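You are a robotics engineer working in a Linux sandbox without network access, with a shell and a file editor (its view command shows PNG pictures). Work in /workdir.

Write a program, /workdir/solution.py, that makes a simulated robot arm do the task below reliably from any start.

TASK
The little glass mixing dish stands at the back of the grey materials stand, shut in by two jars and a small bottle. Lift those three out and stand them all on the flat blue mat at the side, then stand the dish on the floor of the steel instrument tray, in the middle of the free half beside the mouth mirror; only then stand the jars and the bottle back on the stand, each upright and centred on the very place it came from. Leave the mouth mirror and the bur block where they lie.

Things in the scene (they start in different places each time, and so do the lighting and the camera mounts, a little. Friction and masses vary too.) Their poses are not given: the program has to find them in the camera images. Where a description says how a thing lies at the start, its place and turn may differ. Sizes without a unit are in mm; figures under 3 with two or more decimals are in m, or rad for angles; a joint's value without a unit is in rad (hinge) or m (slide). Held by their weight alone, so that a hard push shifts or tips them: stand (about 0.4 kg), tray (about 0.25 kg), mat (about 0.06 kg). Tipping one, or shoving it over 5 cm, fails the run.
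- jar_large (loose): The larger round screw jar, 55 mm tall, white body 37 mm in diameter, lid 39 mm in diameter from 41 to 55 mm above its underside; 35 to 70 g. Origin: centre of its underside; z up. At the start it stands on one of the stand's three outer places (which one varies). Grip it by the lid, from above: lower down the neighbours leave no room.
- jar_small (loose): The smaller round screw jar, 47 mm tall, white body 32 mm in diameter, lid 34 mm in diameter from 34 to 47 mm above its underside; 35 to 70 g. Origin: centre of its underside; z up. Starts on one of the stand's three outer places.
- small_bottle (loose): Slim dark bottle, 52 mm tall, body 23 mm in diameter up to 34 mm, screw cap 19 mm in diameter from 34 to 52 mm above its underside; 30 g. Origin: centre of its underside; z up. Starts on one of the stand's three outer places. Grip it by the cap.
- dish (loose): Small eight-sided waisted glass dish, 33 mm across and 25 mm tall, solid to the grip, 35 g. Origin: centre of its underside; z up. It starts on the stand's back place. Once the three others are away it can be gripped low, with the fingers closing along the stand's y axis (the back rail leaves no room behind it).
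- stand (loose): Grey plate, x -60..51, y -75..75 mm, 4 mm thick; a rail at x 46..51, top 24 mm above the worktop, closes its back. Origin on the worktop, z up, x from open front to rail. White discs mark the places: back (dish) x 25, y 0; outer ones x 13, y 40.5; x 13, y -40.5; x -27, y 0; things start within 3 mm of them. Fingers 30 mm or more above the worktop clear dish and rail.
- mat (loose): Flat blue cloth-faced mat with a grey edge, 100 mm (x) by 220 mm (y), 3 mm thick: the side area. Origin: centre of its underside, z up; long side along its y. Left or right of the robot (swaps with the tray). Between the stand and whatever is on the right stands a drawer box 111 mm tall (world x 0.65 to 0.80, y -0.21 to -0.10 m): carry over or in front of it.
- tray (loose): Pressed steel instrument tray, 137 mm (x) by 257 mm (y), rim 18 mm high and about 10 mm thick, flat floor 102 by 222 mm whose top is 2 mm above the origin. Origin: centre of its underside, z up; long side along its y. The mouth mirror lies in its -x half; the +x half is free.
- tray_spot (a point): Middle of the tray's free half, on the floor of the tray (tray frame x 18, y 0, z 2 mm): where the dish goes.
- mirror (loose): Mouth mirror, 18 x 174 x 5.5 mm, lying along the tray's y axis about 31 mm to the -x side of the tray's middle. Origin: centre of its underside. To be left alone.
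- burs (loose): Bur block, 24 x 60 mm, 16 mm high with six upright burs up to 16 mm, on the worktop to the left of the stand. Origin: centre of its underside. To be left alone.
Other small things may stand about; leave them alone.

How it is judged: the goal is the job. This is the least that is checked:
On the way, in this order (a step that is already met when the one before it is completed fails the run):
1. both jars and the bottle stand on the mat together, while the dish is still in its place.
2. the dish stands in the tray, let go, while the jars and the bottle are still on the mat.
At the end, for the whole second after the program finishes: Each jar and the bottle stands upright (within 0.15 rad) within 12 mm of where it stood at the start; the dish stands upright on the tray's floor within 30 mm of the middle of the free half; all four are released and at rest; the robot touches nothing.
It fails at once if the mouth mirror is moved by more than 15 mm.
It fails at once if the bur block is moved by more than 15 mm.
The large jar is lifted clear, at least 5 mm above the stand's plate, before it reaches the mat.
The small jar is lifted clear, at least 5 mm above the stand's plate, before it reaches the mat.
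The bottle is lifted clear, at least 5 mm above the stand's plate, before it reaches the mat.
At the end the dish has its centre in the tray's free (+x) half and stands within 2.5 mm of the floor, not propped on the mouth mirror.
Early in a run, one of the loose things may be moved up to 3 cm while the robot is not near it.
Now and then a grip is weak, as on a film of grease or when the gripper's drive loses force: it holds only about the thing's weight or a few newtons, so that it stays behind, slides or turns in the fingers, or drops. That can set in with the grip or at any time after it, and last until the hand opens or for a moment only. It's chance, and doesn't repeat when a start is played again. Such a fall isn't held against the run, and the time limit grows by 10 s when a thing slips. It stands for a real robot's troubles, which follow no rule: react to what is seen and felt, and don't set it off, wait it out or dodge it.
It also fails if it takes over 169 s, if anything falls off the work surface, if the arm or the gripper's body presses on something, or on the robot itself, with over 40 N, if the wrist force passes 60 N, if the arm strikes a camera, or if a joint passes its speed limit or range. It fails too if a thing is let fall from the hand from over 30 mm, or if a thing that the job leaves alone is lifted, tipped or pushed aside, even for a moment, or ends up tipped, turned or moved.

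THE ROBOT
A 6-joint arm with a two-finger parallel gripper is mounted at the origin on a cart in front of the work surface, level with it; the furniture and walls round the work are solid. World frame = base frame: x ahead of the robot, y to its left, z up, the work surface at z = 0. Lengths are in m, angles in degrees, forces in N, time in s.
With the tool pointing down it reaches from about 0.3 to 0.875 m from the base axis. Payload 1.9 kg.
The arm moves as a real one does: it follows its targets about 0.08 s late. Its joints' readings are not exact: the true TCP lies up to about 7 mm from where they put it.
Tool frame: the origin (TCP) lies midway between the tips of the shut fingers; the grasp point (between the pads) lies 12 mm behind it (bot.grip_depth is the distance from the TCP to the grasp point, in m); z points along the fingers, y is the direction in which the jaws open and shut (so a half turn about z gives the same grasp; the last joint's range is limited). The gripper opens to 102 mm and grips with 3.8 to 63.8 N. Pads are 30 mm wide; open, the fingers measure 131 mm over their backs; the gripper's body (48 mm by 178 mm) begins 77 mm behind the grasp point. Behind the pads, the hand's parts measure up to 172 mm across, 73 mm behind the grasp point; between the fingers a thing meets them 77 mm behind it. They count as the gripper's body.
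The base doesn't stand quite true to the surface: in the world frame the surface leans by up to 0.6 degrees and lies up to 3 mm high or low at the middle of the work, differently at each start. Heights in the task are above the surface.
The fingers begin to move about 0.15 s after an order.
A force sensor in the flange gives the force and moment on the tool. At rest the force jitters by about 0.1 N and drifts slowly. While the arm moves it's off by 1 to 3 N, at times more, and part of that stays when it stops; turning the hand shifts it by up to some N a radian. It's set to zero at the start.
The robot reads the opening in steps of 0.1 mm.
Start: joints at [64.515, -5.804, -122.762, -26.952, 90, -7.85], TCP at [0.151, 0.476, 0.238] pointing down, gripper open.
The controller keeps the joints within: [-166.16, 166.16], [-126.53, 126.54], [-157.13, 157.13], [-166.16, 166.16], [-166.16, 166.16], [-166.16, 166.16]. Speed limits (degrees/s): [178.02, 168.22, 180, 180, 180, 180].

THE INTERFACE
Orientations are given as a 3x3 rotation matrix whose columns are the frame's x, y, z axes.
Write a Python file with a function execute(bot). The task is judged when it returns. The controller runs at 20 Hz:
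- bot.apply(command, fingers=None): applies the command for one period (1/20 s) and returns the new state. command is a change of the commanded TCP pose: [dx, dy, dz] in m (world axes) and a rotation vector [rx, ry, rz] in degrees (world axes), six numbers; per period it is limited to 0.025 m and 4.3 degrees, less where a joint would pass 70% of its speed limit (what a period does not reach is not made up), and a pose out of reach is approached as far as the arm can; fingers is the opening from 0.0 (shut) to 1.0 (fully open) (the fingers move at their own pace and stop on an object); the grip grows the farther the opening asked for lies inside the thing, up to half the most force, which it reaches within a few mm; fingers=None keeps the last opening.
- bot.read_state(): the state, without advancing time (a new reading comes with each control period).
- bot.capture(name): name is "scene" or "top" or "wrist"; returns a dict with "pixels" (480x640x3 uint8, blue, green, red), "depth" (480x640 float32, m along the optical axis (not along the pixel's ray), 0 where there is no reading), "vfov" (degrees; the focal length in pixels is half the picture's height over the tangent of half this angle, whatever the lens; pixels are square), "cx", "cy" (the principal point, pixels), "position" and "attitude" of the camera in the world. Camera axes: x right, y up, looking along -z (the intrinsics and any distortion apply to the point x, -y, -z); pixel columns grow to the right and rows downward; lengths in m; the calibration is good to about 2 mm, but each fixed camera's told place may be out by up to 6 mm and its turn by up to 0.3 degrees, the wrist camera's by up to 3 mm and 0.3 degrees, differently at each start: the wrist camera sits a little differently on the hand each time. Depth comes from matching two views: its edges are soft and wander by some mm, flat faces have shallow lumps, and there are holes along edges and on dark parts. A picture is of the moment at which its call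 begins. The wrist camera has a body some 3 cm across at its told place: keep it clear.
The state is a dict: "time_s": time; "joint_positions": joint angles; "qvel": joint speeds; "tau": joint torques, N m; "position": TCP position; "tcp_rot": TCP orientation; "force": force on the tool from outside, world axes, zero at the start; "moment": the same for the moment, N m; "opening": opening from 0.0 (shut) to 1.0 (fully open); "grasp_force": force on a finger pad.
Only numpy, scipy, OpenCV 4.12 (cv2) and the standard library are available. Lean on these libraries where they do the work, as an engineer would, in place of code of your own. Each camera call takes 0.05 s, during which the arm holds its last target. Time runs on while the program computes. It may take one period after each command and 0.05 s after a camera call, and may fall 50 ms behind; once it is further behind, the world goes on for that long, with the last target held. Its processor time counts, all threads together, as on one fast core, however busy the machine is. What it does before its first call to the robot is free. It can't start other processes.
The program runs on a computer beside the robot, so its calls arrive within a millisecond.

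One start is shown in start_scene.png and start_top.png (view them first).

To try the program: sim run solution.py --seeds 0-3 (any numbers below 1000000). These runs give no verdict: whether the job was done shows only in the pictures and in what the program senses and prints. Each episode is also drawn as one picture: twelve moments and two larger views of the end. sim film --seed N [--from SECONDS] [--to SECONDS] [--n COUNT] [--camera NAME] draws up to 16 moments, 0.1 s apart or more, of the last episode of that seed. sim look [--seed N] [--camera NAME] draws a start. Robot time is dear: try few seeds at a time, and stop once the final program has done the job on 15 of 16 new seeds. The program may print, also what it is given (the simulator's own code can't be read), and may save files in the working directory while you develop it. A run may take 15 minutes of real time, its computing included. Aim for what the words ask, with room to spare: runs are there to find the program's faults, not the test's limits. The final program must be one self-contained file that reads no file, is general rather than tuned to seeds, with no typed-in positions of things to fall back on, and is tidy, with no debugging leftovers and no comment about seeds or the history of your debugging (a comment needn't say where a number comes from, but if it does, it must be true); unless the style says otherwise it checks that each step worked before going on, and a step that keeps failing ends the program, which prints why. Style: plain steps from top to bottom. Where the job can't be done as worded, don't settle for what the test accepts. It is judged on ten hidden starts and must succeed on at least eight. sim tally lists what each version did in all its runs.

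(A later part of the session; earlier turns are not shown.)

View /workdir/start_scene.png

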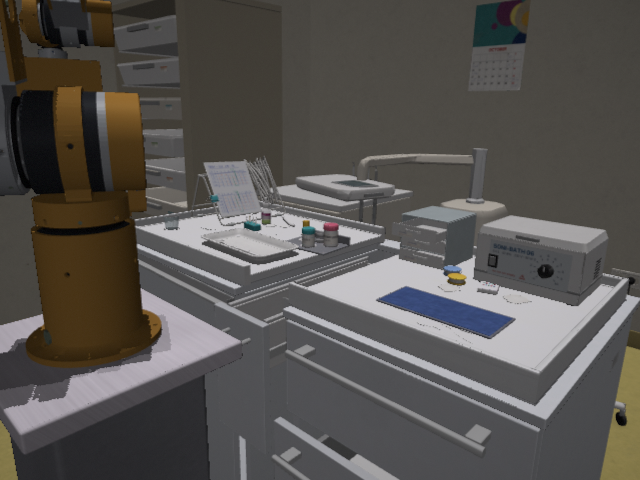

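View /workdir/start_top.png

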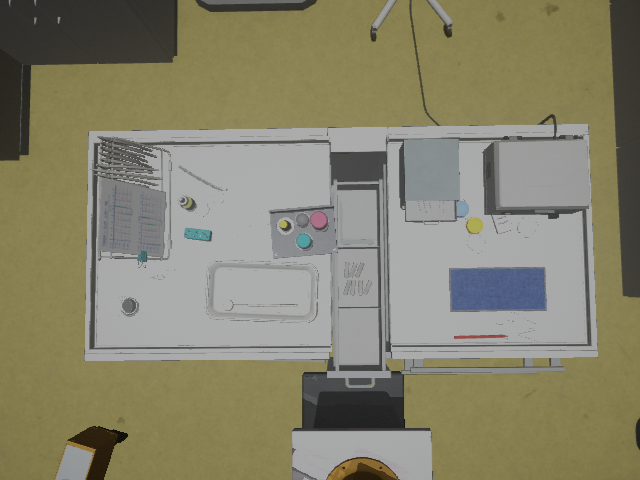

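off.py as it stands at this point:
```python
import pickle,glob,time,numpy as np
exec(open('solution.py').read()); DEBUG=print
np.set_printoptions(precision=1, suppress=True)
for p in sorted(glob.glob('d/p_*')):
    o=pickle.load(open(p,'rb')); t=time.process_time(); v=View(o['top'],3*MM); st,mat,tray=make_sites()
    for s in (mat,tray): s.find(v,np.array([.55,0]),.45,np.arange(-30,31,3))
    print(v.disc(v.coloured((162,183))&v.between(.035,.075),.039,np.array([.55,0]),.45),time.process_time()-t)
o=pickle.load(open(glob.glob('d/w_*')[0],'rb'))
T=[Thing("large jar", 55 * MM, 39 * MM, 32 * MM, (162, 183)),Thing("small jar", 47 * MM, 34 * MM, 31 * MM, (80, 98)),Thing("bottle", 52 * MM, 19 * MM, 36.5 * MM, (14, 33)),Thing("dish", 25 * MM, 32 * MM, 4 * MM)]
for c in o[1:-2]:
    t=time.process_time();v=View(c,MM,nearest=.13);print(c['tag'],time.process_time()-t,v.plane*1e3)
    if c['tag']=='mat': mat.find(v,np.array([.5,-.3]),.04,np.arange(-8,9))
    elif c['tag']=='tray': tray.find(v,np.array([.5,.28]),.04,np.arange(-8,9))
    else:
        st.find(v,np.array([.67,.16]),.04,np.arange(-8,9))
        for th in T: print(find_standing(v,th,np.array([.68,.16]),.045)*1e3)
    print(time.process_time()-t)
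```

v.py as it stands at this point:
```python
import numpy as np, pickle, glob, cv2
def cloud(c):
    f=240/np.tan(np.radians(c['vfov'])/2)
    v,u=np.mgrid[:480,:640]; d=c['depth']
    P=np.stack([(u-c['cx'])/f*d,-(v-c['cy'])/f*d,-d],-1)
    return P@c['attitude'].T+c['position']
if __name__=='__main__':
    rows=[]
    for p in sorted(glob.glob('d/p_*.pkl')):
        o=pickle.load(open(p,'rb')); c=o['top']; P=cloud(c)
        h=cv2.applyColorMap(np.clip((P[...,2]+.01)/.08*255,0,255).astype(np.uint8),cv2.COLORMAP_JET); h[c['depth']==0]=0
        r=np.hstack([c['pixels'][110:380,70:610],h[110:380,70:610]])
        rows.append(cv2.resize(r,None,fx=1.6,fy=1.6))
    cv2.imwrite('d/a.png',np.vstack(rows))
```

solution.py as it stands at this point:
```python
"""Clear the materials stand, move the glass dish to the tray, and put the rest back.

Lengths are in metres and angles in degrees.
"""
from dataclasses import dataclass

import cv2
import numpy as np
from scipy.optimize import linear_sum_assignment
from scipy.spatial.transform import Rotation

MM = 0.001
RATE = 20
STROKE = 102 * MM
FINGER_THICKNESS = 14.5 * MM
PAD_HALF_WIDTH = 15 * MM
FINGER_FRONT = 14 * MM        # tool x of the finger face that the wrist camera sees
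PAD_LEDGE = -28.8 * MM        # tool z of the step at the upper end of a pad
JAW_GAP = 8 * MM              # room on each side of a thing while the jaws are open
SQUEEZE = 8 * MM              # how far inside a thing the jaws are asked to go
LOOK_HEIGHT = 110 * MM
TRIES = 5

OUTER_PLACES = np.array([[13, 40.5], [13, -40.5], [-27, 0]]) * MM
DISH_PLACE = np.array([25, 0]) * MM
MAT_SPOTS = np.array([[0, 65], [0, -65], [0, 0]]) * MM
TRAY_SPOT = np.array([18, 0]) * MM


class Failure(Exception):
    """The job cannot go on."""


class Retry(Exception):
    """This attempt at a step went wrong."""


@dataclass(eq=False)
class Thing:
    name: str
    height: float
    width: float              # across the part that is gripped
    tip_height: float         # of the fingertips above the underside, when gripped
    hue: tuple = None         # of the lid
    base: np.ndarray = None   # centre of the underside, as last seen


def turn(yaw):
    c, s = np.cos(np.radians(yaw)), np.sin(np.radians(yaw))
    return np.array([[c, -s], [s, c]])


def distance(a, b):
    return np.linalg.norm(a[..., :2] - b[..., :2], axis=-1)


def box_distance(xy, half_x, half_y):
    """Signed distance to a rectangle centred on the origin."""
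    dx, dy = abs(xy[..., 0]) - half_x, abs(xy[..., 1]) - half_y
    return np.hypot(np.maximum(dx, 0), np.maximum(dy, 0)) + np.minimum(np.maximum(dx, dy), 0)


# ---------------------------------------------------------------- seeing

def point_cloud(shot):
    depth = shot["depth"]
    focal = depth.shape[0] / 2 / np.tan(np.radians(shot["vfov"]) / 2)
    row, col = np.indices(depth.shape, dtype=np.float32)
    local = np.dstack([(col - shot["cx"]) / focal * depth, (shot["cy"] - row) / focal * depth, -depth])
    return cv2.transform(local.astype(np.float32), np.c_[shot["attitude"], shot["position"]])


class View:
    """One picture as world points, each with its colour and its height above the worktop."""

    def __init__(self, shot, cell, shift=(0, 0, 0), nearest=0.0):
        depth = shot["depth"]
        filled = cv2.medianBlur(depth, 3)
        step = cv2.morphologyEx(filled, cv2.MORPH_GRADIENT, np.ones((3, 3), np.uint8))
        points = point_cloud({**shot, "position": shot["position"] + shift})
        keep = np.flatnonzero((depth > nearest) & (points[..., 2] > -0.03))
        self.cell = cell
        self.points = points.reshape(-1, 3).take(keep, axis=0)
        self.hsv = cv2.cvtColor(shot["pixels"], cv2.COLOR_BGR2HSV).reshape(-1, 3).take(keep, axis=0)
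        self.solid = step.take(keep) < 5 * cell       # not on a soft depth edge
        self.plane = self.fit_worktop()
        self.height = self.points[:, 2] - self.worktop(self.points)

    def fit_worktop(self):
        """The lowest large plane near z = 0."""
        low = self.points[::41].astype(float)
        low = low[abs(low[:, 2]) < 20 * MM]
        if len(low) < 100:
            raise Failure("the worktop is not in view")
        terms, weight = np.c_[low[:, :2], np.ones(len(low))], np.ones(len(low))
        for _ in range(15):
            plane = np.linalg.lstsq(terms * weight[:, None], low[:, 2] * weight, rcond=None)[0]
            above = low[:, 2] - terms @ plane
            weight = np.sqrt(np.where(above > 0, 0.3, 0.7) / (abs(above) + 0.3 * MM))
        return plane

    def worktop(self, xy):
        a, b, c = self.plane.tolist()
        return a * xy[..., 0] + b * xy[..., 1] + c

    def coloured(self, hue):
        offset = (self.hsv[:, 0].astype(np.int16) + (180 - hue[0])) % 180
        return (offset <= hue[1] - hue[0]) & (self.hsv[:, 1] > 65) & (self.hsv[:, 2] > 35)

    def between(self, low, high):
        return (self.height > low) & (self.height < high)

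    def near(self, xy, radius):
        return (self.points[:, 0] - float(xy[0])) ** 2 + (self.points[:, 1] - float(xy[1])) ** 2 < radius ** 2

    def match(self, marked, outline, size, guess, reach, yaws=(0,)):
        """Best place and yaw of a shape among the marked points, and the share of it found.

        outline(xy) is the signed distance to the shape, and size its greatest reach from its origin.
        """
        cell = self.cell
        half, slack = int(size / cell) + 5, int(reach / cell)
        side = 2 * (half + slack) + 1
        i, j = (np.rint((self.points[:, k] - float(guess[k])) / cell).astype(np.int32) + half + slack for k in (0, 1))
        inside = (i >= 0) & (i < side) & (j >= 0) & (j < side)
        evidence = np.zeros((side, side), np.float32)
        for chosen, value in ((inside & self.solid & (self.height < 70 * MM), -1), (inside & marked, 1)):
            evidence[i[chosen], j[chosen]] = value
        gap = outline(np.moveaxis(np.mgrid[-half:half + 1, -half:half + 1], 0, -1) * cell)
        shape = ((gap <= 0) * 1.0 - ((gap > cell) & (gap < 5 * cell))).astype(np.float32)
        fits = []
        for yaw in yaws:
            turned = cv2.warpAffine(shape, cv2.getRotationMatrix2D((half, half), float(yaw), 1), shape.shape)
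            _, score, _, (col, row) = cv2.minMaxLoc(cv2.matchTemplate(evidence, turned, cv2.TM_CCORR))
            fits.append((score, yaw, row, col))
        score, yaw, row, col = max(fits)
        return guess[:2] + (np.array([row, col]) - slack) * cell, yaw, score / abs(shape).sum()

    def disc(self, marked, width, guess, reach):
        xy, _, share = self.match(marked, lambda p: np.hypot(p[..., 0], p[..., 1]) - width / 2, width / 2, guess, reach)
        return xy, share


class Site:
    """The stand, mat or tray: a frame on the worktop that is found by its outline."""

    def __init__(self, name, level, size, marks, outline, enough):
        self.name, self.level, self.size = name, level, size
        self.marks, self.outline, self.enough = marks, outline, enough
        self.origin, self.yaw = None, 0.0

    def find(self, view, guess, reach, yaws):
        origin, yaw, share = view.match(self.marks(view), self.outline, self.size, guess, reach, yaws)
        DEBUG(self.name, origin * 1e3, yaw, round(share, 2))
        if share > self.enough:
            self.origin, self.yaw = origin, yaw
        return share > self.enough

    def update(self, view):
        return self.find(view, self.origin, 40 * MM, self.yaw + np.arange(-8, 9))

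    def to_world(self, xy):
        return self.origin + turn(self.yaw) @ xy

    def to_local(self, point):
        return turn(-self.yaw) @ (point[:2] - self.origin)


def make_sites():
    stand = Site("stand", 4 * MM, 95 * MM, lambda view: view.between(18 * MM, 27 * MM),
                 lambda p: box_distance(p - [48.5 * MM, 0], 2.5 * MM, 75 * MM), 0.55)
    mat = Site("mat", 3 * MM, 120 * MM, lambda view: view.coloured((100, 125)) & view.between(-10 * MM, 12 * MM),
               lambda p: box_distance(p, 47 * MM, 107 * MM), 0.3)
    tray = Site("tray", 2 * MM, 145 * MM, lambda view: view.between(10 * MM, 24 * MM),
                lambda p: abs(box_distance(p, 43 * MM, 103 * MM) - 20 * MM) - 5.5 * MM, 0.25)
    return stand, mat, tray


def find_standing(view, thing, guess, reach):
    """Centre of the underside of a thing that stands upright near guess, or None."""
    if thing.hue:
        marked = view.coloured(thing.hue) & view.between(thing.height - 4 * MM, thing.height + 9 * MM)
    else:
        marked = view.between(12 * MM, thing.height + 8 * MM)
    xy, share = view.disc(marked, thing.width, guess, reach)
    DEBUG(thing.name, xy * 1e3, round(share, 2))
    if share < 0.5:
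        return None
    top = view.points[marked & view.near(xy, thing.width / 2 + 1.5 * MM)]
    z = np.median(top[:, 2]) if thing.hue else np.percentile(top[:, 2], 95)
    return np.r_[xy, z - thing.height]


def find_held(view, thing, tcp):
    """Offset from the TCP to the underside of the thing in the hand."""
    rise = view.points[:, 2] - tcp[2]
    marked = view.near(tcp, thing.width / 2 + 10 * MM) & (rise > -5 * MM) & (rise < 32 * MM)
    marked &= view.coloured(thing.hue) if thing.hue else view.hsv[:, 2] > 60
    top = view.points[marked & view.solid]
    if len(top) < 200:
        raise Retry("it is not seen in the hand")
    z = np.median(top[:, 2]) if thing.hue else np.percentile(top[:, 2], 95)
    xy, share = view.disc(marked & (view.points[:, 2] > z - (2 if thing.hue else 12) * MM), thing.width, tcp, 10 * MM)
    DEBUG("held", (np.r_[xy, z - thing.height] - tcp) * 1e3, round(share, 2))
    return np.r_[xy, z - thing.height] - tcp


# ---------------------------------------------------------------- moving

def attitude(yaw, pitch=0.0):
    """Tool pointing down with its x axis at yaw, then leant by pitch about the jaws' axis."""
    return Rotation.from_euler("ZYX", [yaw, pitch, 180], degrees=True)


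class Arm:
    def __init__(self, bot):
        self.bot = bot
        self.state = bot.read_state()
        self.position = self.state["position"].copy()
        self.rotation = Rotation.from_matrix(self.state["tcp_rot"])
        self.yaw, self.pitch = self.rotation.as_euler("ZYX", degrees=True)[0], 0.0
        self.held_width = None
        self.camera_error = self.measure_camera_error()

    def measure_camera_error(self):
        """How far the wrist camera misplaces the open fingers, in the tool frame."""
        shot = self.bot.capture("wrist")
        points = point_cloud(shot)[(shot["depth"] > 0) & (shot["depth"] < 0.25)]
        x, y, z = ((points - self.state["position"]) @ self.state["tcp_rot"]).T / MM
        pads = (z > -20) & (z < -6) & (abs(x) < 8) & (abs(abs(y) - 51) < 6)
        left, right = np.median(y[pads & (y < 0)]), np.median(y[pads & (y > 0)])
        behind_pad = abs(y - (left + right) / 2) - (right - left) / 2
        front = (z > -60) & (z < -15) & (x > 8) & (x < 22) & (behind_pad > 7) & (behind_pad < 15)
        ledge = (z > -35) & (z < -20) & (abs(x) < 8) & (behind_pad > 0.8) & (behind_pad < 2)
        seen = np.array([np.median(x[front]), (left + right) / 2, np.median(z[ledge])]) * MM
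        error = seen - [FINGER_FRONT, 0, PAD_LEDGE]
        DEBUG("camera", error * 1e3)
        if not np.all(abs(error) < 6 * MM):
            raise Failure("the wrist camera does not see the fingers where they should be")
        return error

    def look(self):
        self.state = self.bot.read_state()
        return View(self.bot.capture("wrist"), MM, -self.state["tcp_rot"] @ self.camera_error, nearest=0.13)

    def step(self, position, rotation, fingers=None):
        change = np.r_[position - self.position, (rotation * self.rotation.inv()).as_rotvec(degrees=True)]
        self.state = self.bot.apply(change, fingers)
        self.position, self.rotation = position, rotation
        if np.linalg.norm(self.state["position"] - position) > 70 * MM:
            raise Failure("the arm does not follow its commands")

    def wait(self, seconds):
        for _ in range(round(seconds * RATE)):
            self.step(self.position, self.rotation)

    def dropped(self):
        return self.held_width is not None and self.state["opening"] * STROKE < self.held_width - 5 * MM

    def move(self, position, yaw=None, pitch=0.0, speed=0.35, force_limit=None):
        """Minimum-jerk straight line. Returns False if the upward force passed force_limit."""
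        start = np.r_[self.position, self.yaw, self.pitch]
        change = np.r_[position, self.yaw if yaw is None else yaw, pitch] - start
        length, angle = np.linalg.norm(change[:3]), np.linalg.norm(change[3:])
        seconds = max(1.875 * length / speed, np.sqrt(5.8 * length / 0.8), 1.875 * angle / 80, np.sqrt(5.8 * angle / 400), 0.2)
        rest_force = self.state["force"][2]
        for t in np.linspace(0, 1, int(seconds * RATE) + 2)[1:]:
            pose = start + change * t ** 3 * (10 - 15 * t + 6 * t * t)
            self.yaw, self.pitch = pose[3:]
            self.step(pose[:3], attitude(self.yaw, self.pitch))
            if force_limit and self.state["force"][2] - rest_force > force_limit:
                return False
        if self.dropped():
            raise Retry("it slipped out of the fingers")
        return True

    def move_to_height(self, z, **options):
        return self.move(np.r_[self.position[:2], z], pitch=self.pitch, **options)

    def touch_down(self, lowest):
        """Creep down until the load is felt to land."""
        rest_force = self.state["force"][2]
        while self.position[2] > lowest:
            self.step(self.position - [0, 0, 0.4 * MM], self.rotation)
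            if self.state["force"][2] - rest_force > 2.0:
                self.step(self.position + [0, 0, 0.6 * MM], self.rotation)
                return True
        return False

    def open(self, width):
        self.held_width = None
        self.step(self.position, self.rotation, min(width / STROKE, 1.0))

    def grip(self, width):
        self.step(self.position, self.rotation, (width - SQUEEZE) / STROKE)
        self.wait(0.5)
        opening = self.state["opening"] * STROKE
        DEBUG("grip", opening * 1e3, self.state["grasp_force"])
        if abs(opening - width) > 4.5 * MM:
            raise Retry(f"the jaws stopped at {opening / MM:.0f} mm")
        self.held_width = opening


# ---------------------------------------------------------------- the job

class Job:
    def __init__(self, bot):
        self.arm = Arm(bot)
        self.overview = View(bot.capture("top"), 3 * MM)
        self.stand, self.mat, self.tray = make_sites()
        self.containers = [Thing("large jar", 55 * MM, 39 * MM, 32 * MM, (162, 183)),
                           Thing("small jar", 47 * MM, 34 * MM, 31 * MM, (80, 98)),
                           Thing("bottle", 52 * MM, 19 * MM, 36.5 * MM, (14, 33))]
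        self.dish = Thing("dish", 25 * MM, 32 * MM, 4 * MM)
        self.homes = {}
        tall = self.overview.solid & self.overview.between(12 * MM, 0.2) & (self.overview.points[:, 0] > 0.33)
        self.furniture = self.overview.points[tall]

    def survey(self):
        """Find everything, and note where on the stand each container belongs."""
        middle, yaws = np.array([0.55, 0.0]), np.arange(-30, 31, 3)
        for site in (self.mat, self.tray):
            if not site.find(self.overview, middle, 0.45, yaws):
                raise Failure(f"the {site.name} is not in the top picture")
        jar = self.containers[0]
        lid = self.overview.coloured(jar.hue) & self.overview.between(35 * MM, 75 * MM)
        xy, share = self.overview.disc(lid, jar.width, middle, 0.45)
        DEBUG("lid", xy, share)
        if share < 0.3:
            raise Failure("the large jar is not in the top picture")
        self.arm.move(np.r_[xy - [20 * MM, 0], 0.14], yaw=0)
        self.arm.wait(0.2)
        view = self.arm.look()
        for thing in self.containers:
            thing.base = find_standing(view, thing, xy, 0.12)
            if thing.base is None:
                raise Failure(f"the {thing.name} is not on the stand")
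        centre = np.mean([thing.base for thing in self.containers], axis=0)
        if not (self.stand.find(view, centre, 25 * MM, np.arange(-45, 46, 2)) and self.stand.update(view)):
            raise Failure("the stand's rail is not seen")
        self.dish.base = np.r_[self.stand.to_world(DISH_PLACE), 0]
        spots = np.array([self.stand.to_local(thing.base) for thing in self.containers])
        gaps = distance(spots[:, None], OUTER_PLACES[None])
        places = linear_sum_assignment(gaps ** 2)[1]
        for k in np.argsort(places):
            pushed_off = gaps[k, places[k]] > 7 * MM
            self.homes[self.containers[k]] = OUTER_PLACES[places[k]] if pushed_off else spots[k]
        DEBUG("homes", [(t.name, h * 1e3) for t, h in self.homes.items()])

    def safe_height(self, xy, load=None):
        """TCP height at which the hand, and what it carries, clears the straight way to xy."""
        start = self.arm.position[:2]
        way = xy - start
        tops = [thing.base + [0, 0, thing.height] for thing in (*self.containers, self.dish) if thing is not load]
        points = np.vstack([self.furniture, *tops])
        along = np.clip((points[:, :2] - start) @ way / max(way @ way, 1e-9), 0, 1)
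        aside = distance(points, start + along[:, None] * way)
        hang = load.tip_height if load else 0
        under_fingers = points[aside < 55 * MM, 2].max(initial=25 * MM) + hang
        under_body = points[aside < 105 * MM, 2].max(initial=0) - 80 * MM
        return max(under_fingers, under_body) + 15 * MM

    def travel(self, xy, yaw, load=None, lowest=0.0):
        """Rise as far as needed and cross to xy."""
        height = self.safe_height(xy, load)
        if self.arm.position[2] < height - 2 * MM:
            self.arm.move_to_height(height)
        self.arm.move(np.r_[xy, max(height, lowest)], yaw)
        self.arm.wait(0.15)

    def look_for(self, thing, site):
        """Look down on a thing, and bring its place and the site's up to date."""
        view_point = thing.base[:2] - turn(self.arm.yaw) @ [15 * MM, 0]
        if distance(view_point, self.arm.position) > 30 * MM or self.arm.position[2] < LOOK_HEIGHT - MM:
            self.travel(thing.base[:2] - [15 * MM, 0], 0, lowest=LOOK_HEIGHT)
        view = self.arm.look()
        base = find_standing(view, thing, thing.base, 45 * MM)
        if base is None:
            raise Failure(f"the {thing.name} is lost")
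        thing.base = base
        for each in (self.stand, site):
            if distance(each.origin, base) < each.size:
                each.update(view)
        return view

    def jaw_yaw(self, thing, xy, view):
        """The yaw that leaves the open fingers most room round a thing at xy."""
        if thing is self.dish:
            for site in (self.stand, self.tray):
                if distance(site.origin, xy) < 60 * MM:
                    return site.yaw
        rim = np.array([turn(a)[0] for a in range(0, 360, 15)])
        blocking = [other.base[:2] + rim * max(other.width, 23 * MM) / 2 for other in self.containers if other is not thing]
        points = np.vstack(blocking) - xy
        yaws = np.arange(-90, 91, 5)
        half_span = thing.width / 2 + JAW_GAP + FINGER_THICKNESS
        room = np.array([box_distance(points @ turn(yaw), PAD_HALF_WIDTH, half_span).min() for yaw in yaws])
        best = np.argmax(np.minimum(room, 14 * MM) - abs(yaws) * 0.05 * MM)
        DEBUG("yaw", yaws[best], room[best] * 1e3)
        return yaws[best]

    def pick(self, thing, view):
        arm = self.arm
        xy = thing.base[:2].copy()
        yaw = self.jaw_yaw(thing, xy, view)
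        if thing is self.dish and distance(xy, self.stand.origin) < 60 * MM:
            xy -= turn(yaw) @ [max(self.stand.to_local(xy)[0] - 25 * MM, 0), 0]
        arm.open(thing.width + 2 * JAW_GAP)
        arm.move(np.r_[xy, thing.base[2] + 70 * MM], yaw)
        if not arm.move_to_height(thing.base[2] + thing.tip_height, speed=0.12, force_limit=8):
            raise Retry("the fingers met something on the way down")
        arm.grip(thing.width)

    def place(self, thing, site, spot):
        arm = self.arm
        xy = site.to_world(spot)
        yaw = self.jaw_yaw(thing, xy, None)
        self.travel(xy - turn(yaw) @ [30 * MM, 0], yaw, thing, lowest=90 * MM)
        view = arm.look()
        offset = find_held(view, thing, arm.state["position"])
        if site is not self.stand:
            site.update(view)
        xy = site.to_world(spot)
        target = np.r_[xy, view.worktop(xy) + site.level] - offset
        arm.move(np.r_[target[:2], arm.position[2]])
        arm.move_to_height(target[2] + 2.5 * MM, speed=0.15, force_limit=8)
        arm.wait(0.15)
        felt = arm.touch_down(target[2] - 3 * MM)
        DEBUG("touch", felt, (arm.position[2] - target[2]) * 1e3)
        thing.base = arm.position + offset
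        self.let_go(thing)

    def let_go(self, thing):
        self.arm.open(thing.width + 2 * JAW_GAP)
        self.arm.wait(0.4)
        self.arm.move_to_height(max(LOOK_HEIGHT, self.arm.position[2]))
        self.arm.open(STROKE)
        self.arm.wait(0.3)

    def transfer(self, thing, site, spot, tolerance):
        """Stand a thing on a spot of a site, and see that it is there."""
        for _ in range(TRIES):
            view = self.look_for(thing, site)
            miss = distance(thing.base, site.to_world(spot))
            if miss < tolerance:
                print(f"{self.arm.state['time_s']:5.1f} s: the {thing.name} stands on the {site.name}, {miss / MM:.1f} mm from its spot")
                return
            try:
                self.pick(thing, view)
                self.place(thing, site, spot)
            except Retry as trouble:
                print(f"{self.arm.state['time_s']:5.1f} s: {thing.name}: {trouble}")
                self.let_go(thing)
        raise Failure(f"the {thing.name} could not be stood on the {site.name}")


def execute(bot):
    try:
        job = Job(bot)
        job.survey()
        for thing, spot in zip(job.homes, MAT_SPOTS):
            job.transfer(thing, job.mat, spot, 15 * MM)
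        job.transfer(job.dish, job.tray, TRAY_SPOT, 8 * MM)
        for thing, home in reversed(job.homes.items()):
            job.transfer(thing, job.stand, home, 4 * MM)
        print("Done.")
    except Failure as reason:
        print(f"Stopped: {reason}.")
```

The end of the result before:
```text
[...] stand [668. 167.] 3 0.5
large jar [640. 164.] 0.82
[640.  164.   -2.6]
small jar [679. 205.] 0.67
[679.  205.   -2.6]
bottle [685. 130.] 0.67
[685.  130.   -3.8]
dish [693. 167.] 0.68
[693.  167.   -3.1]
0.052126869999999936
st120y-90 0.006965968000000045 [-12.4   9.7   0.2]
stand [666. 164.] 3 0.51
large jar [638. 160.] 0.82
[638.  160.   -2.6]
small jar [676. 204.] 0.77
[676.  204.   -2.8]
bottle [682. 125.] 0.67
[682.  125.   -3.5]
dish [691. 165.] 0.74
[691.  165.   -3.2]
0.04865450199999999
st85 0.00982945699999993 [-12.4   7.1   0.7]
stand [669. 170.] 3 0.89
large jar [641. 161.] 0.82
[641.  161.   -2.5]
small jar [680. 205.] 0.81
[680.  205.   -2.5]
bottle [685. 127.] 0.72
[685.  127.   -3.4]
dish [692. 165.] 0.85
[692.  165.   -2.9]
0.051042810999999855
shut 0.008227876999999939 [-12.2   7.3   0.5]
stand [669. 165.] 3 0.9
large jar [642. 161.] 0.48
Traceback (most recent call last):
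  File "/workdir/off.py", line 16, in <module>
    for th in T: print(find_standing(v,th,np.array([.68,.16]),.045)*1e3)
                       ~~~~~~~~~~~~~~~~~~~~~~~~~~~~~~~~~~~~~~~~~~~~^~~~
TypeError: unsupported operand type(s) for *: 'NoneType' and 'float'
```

```bash
cd /workdir; python3 - <<'E'
s=open('solution.py').read()
s=s.replace("""lambda view: view.between(18 * MM, 27 * MM),
                 lambda p: box_distance(p - [48.5 * MM, 0], 2.5 * MM, 75 * MM), 0.55)""","""lambda view: view.solid & view.between(2 * MM, 65 * MM),
                 lambda p: box_distance(p + [4.5 * MM, 0], 55.5 * MM, 75 * MM), 0.6)""")
s=s.replace("""            _, score, _, (col, row) = cv2.minMaxLoc(cv2.matchTemplate(evidence, turned, cv2.TM_CCORR))
            fits.append((score, yaw, row, col))""","""            scores = cv2.matchTemplate(evidence, turned, cv2.TM_CCORR)
            col, row = cv2.minMaxLoc(cv2.GaussianBlur(scores, (0, 0), 1))[3]
            fits.append((scores[row, col], yaw, row, col))""")
s=s.replace("the stand's rail is not seen","the stand's plate is not seen")
open('solution.py','w').write(s)
E
python3 off.py 2>&1 | grep -E "stand|^st|^shut"; cat > run.sh <<'E'
cat solution.py hooks.py > dev.py; sim run dev.py --seeds $1
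E
sh run.sh 5; cat d/r_*.txt
```

```text
st200 0.012577295000000044 [-12.8   9.5   0. ]
stand [669. 164.] 3 0.76
st120 0.009032686999999928 [-12.9   7.9   0.8]
stand [670. 164.] 3 0.79
st120y90 0.009073555999999927 [-15.5   9.2   2.5]
stand [669. 166.] 3 0.73
st120y-90 0.007156758000000041 [-12.4   9.7   0.2]
stand [667. 163.] 3 0.72
st85 0.008210416999999914 [-12.4   7.1   0.7]
stand [670. 164.] 3 0.75
shut 0.00882585399999991 [-12.2   7.3   0.5]
stand [670. 164.] 3 0.77
    for th in T: print(find_standing(v,th,np.array([.68,.16]),.045)*1e3)
seed 5: ran (87.65 s, 0.25 s of it while the program computed)
  peaks (forces smoothed over 0.04 s; joint_speed as a share of its limit): {'wrist_N': 5.13, 'joint_speed': 0.44}
  printed:
     13.5 s: the small jar stands on the mat, 1.1 mm from its spot
     25.5 s: the bottle stands on the mat, 0.0 mm from its spot
     37.8 s: the large jar stands on the mat, 1.4 mm from its spot
     49.4 s: the dish stands on the tray, 1.0 mm from its spot
     62.0 s: the large jar stands on the stand, 1.0 mm from its spot
     74.5 s: the bottle stands on the stand, 1.4 mm from its spot
     86.2 s: the small jar stands on the stand, 1.0 mm from its spot
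    Done.
    log d/r_9110
seed 5 drawn, picture: /workdir/pics/film_8_5.png
1 run
  0.00 camera [2.6 1.2 1.8]
  0.00 mat [ 499. -303.] 6 0.9
  0.00 tray [490. 255.] 0 0.8
  0.00 lid [0.6 0.2] 0.7900262
  3.40 large jar [638. 162.] 0.8
  3.40 small jar [676. 206.] 0.76
  3.40 bottle [682. 128.] 0.68
  3.40 stand [667.3 165.3] 3 0.81
  3.40 stand [667.3 165.3] 3 0.81
  3.40 homes [('small jar', array([10.8, 40.2])), ('bottle', array([ 12.7, -38. ])), ('large jar', array([-29.5,  -1.8]))]
  4.40 small jar [677. 206.] 0.8
  4.40 stand [667.3 165.3] 4 0.71
  4.40 yaw 15 14.56
  6.30 grip 33.36 31.90
  6.30 yaw 0 359.17
  9.85 held [  1.   0. -31.] 0.83
  9.85 mat [ 469. -289.] 7 0.8
 11.90 touch True -0.50
 13.50 small jar [ 461.1 -224.5] 0.8
 13.50 mat [ 469. -289.] 6 0.8
 13.50 ##  13.5 s: the small jar stands on the mat, 1.1 mm from its spot
 15.90 bottle [683. 128.] 0.67
 15.90 stand [667.3 165.3] 3 0.74
 15.90 yaw -10 15.79
 17.70 grip 17.96 31.81
 17.70 yaw 0 80.16
 21.55 held [  1.    0.  -36.8] 0.87
 21.55 mat [ 471. -288.] 6 0.8
 23.90 touch True -0.90
 25.50 bottle [ 476.8 -352.6] 0.67
 25.50 mat [ 470. -288.] 6 0.7
 25.50 ##  25.5 s: the bottle stands on the mat, 0.0 mm from its spot
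 28.60 large jar [639. 162.] 0.81
 28.60 stand [667.3 165.3] 3 0.88
 28.60 yaw 0 364.13
 30.45 grip 38.36 31.90
 30.45 yaw -40 15.73
 33.95 held [  0.    0.  -32.2] 0.84
 33.95 mat [ 470. -289.] 7 0.68
 36.15 touch True -0.50
 37.75 large jar [ 471. -289.] 0.8
 37.75 mat [ 470. -288.] 6 0.58
 37.75 ##  37.8 s: the large jar stands on the mat, 1.4 mm from its spot
 40.65 dish [689.3 166.6] 0.75
 40.65 stand [667.3 165.3] 3 0.89
 42.95 grip 31.20 31.90
 45.20 held [ 2.   0.  -3.6] 0.84
 45.20 tray [486. 253.] 1 0.55
 47.65 touch False -3.10
 49.35 dish [503.  253.3] 0.77
 49.35 tray [486. 253.] 1 0.58
 49.35 ##  49.4 s: the dish stands on the tray, 1.0 mm from its spot
 52.50 large jar [ 470. -289.] 0.81
 52.50 yaw -40 16.37
 54.70 grip 38.36 31.90
 54.70 yaw 0 363.70
 58.20 held [  1.    0.  -32.5] 0.84
 60.40 touch True -0.90
 62.00 large jar [638. 163.] 0.82
 62.00 stand [667.3 165.3] 3 0.89
 62.00 stand [667.3 165.3] 3 0.89
 62.00 ##  62.0 s: the large jar stands on the stand, 1.0 mm from its spot
 65.15 bottle [ 476.8 -352.6] 0.67
 65.15 yaw 0 79.16
 66.95 grip 17.96 31.82
 66.95 yaw -10 14.98
 70.75 held [  1.    0.  -37.1] 0.88
 73.00 touch True -0.50
 74.55 bottle [681. 129.] 0.68
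 74.55 stand [667.3 165.3] 3 0.69
 74.55 stand [667.3 165.3] 3 0.69
 74.55 ##  74.5 s: the bottle stands on the stand, 1.4 mm from its spot
 77.05 small jar [ 461.1 -224.5] 0.79
 77.05 yaw 0 363.46
 78.95 grip 33.22 31.90
 78.95 yaw 20 15.99
 82.40 held [  0.    1.  -31.7] 0.81
 84.55 touch True -0.50
 86.15 small jar [676. 205.] 0.8
 86.15 stand [667.3 165.3] 3 0.69
 86.15 stand [667.3 165.3] 3 0.69
 86.15 ##  86.2 s: the small jar stands on the stand, 1.0 mm from its spot
 86.15 ## Done.
```

View /workdir/pics/film_8_5.png

```bash
cd /workdir; cat > tr.py <<'E'
import pickle,sys,numpy as np
np.set_printoptions(precision=1,suppress=True)
L=pickle.load(open('d/r_%s.pkl'%sys.argv[1],'rb'))
for s in L['s']:
    if float(sys.argv[2])<=s['time_s']<=float(sys.argv[3]): print('%.2f'%s['time_s'],s['position']*1e3,s['force'],'op %.1f cmd %.1f gf %.1f'%(s['opening']*102,s['f']*102,s['grasp_force']))
E
cat > im.py <<'E'
import pickle,sys
from v import *
L=pickle.load(open('d/r_%s.pkl'%sys.argv[1],'rb')); T=[]
for c in L['c']:
    if float(sys.argv[2])<=c['s']['time_s']<=float(sys.argv[3]):
        im=c['pixels'].copy(); cv2.putText(im,'%.2f'%c['s']['time_s'],(10,460),0,1,(0,255,0),2); T.append(im)
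T=T[:12]
while len(T)%3: T.append(T[0]*0)
cv2.imwrite('d/a.png',np.vstack([np.hstack(T[i:i+3]) for i in range(0,len(T),3)]))
E
python3 tr.py 9110 5.6 6.6;python3 tr.py 9110 11 12.4; python3 tr.py 9110 46.3 48.2; python3 im.py 9110 20 50
```

View /workdir/d/a.png

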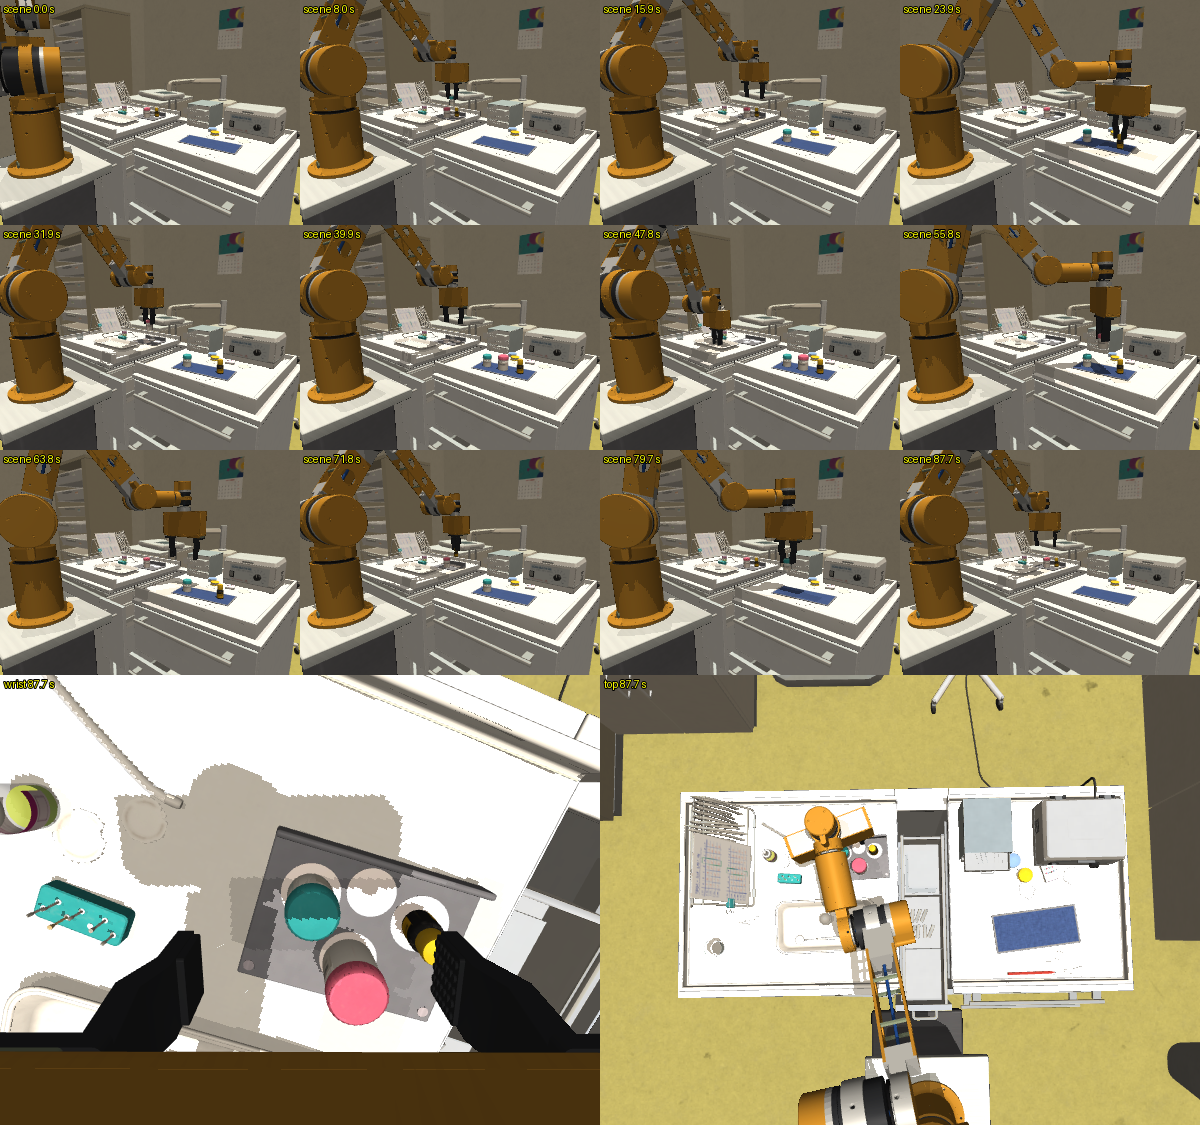

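```text
5.60 [676.8 206.1  38.1] [ 3.4 -1.2 -0.6] op 50.0 cmd 50.0 gf 0.0
5.65 [676.2 205.9  33. ] [ 1.8 -1.  -1.1] op 50.0 cmd 50.0 gf 0.0
5.70 [675.9 205.8  29.7] [ 3.5 -1.2 -0.6] op 50.0 cmd 50.0 gf 0.0
5.75 [675.9 205.8  28.2] [ 3.  -0.6 -0.1] op 50.0 cmd 50.0 gf 0.0
5.80 [676.2 205.8  28.3] [ 2.6 -1.3  0.4] op 50.0 cmd 26.0 gf 0.0
5.85 [676.5 205.9  28.9] [ 2.8 -1.4  1. ] op 50.0 cmd 26.0 gf 0.0
5.90 [676.8 206.   29.7] [ 2.6 -0.7  0.3] op 50.0 cmd 26.0 gf 0.0
5.95 [677.  206.   30.2] [ 2.5 -0.4  0.2] op 43.5 cmd 26.0 gf 0.0
6.00 [677.1 206.1  30.5] [ 2.3  1.8 -0.1] op 33.4 cmd 26.0 gf 32.3
6.05 [677.1 206.1  30.6] [ 3.2 -0.1 -0.5] op 33.4 cmd 26.0 gf 31.9
6.10 [677.1 206.1  30.6] [ 2.6 -0.1 -0.3] op 33.4 cmd 26.0 gf 31.9
6.15 [677.1 206.1  30.6] [ 2.7 -0.3 -0.3] op 33.4 cmd 26.0 gf 31.9
6.20 [677.1 206.1  30.6] [ 2.5 -0.3 -0.5] op 33.4 cmd 26.0 gf 31.9
6.25 [677.1 206.1  30.6] [ 2.9 -0.3 -0.6] op 33.4 cmd 26.0 gf 31.9
6.30 [677.1 206.1  30.6] [ 2.7 -0.4 -0.3] op 33.4 cmd 26.0 gf 31.9
6.35 [677.1 206.1  30.6] [ 2.9 -0.4 -0.4] op 33.4 cmd 26.0 gf 31.9
6.40 [677.1 206.1  30.7] [ 2.6 -0.1 -1. ] op 33.4 cmd 26.0 gf 31.9
6.45 [677.1 206.1  31.2] [ 2.9 -0.  -1. ] op 33.4 cmd 26.0 gf 31.9
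6.50 [676.8 206.   32.7] [ 3.7 -0.4 -1.6] op 33.4 cmd 26.0 gf 31.9
6.55 [676.6 206.   36.1] [ 2.  -1.1 -2. ] op 33.4 cmd 26.0 gf 31.9
6.60 [676.6 206.   42. ] [ 2.9 -0.3 -2.7] op 33.4 cmd 26.0 gf 31.9
11.00 [ 459.5 -223.5   43.2] [ 3.  -1.2 -1. ] op 33.4 cmd 26.0 gf 31.9
11.05 [ 459.2 -223.3   37.6] [ 3.5 -0.9  0.1] op 33.4 cmd 26.0 gf 31.9
11.10 [ 458.8 -223.1   33. ] [ 3.2 -0.8 -1.1] op 33.4 cmd 26.0 gf 31.9
11.15 [ 458.6 -223.    29.9] [ 3.1 -1.  -1.4] op 33.4 cmd 26.0 gf 31.9
11.20 [ 458.6 -223.    28.3] [ 3.4 -1.2 -0.8] op 33.4 cmd 26.0 gf 31.9
11.25 [ 458.8 -223.2   28. ] [ 3.2 -1.3 -0.5] op 33.4 cmd 26.0 gf 31.9
11.30 [ 459.3 -223.6   28.5] [ 3.  -0.5 -0.7] op 33.4 cmd 26.0 gf 31.9
11.35 [ 459.8 -224.    29.2] [ 3.5 -0.9 -1.1] op 33.4 cmd 26.0 gf 31.9
11.40 [ 460.2 -224.2   29.8] [ 2.9 -0.5 -1. ] op 33.4 cmd 26.0 gf 31.9
11.45 [ 460.4 -224.4   30.1] [ 2.8 -0.6 -0.5] op 33.4 cmd 26.0 gf 31.9
11.50 [ 460.5 -224.5   30.3] [ 2.5 -1.  -0.8] op 33.4 cmd 26.0 gf 31.9
11.55 [ 460.7 -224.6   30.3] [ 3.  -0.9 -0.5] op 33.4 cmd 26.0 gf 31.9
11.60 [ 460.7 -224.6   29.9] [ 2.7 -0.3 -0.4] op 33.4 cmd 26.0 gf 31.9
11.65 [ 460.6 -224.6   29.2] [ 3.1 -0.8 -0.1] op 33.4 cmd 26.0 gf 31.9
11.70 [ 460.4 -224.5   28.4] [ 2.8 -0.5 -0. ] op 33.4 cmd 26.0 gf 31.9
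11.75 [ 460.3 -224.4   27.8] [ 1.8 -1.5 -0.6] op 33.4 cmd 26.0 gf 31.9
11.80 [ 460.2 -224.4   27.2] [ 1.7 -1.5 -0.5] op 33.4 cmd 26.0 gf 31.9
11.85 [ 460.3 -224.5   26.9] [ 1.5 -0.7  4.3] op 33.4 cmd 26.0 gf 31.9
11.90 [ 460.7 -224.7   26.9] [ 1.7 -0.9  5.5] op 33.4 cmd 26.0 gf 31.9
11.95 [ 460.8 -224.8   26.9] [ 1.9 -0.8  3.3] op 33.4 cmd 50.0 gf 31.9
12.00 [ 460.8 -224.8   26.9] [ 2.3 -0.9  1.7] op 33.4 cmd 50.0 gf 31.9
12.05 [ 460.8 -224.7   26.9] [ 2.4 -1.2  2.4] op 33.4 cmd 50.0 gf 31.9
12.10 [ 460.6 -224.6   26.7] [ 2.8 -0.9  0. ] op 39.8 cmd 50.0 gf 0.0
12.15 [ 460.4 -224.5   26.6] [ 2.8 -1.3  0.2] op 46.5 cmd 50.0 gf 0.0
12.20 [ 460.4 -224.5   26.5] [ 3.  -1.2 -0.2] op 48.8 cmd 50.0 gf 0.0
12.25 [ 460.4 -224.5   26.6] [ 2.9 -1.2 -0.1] op 49.6 cmd 50.0 gf 0.0
12.30 [ 460.4 -224.5   26.6] [ 2.5 -1.2 -0.2] op 49.8 cmd 50.0 gf 0.0
12.35 [ 460.5 -224.5   26.7] [ 2.4 -1.2 -0.4] op 50.0 cmd 50.0 gf 0.0
12.40 [ 460.5 -224.5   26.8] [ 2.8 -1.5 -0. ] op 50.0 cmd 50.0 gf 0.0
46.30 [502.  253.2  50.5] [ 3.3 -1.3  0.5] op 30.5 cmd 24.0 gf 8.3
46.35 [501.9 253.2  43. ] [ 3.2 -1.6  0.1] op 30.5 cmd 24.0 gf 8.3
46.40 [501.4 253.   35.4] [ 2.5 -1.3  0.2] op 30.5 cmd 24.0 gf 8.3
46.45 [500.8 252.8  28. ] [ 3.9 -1.3 -0.8] op 30.5 cmd 24.0 gf 8.3
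46.50 [500.2 252.6  21.2] [ 2.6 -1.4 -0.7] op 30.5 cmd 24.0 gf 8.3
46.55 [499.9 252.4  15.4] [ 2.7 -0.8 -0.2] op 30.5 cmd 24.0 gf 8.3
46.60 [499.8 252.4  10.7] [ 2.8 -1.3 -0.8] op 30.5 cmd 24.0 gf 8.3
46.65 [500.  252.5   7.4] [ 2.1 -1.9 -0.8] op 30.5 cmd 24.0 gf 8.3
46.70 [500.4 252.6   5.3] [ 2.5 -1.7 -0.6] op 30.5 cmd 24.0 gf 8.3
46.75 [500.8 252.8   4.4] [ 2.8 -1.1 -1. ] op 30.5 cmd 24.0 gf 8.3
46.80 [501.3 253.    4.3] [ 2.8 -1.2 -0.3] op 30.5 cmd 24.0 gf 8.3
46.85 [501.7 253.2   4.7] [ 2.7 -1.1  0. ] op 30.5 cmd 24.0 gf 8.3
46.90 [501.9 253.4   5. ] [ 3.2 -1.2  0.1] op 30.5 cmd 24.0 gf 8.3
46.95 [502.1 253.5   5.3] [ 3.4 -0.8  0.1] op 30.5 cmd 24.0 gf 8.3
47.00 [502.2 253.5   5.5] [ 2.8 -1.1  0.2] op 30.5 cmd 24.0 gf 8.3
47.05 [502.4 253.6   5.6] [ 2.4 -1.4 -0.2] op 30.5 cmd 24.0 gf 8.3
47.10 [502.6 253.7   5.7] [ 2.4 -1.4  0.1] op 30.5 cmd 24.0 gf 8.3
47.15 [502.7 253.7   5.4] [ 2.7 -1.2 -0.1] op 30.5 cmd 24.0 gf 8.3
47.20 [502.6 253.6   4.8] [ 2.5 -0.9 -0.3] op 30.5 cmd 24.0 gf 8.3
47.25 [502.4 253.6   4.1] [ 2.3 -0.7 -0.4] op 30.5 cmd 24.0 gf 8.3
47.30 [502.2 253.5   3.4] [ 2.9 -0.5  0.1] op 30.5 cmd 24.0 gf 8.3
47.35 [502.2 253.5   2.8] [ 2.8 -0.8  0.7] op 30.5 cmd 24.0 gf 8.3
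47.40 [502.2 253.5   2.4] [ 2.8 -0.8  0.6] op 30.5 cmd 24.0 gf 8.3
47.45 [502.3 253.5   2. ] [ 3. -1.  1.] op 30.5 cmd 24.0 gf 8.3
47.50 [502.3 253.5   1.6] [ 2.7 -0.6  1.5] op 30.5 cmd 24.0 gf 8.3
47.55 [502.3 253.5   1.2] [ 2.9 -0.8  1. ] op 30.5 cmd 24.0 gf 8.3
47.60 [502.2 253.5   0.7] [ 2.7 -0.4  1.1] op 30.5 cmd 24.0 gf 8.3
47.65 [502.2 253.5   0.3] [ 2.9 -0.5  1.9] op 30.5 cmd 24.0 gf 8.3
47.70 [502.3 253.6   0. ] [ 1.9 -0.8  5.7] op 30.3 cmd 48.0 gf 31.9
47.75 [502.6 253.6   0. ] [ 2.  -1.4  6.3] op 30.3 cmd 48.0 gf 31.9
47.80 [502.6 253.7   0. ] [ 2.  -1.3  5.6] op 30.3 cmd 48.0 gf 31.9
47.85 [502.5 253.6  -0.1] [ 2.9 -0.2  1.1] op 36.7 cmd 48.0 gf 0.0
47.90 [502.5 253.6  -0.1] [ 2.9 -0.5  0.9] op 44.0 cmd 48.0 gf 0.0
47.95 [502.5 253.6  -0.1] [ 3.  -0.7  0.9] op 46.6 cmd 48.0 gf 0.0
48.00 [502.5 253.6  -0.1] [ 2.7 -0.5  0.8] op 47.5 cmd 48.0 gf 0.0
48.05 [502.5 253.6  -0.1] [ 2.7 -0.7  0.6] op 47.8 cmd 48.0 gf 0.0
48.10 [502.5 253.6  -0.2] [ 2.9 -0.7  0.5] op 47.9 cmd 48.0 gf 0.0
48.15 [502.4 253.6  -0.2] [ 2.8 -0.6  0.6] op 47.9 cmd 48.0 gf 0.0
48.20 [502.3 253.6  -0.3] [ 2.8 -0.9  0.6] op 47.9 cmd 48.0 gf 0.0
```

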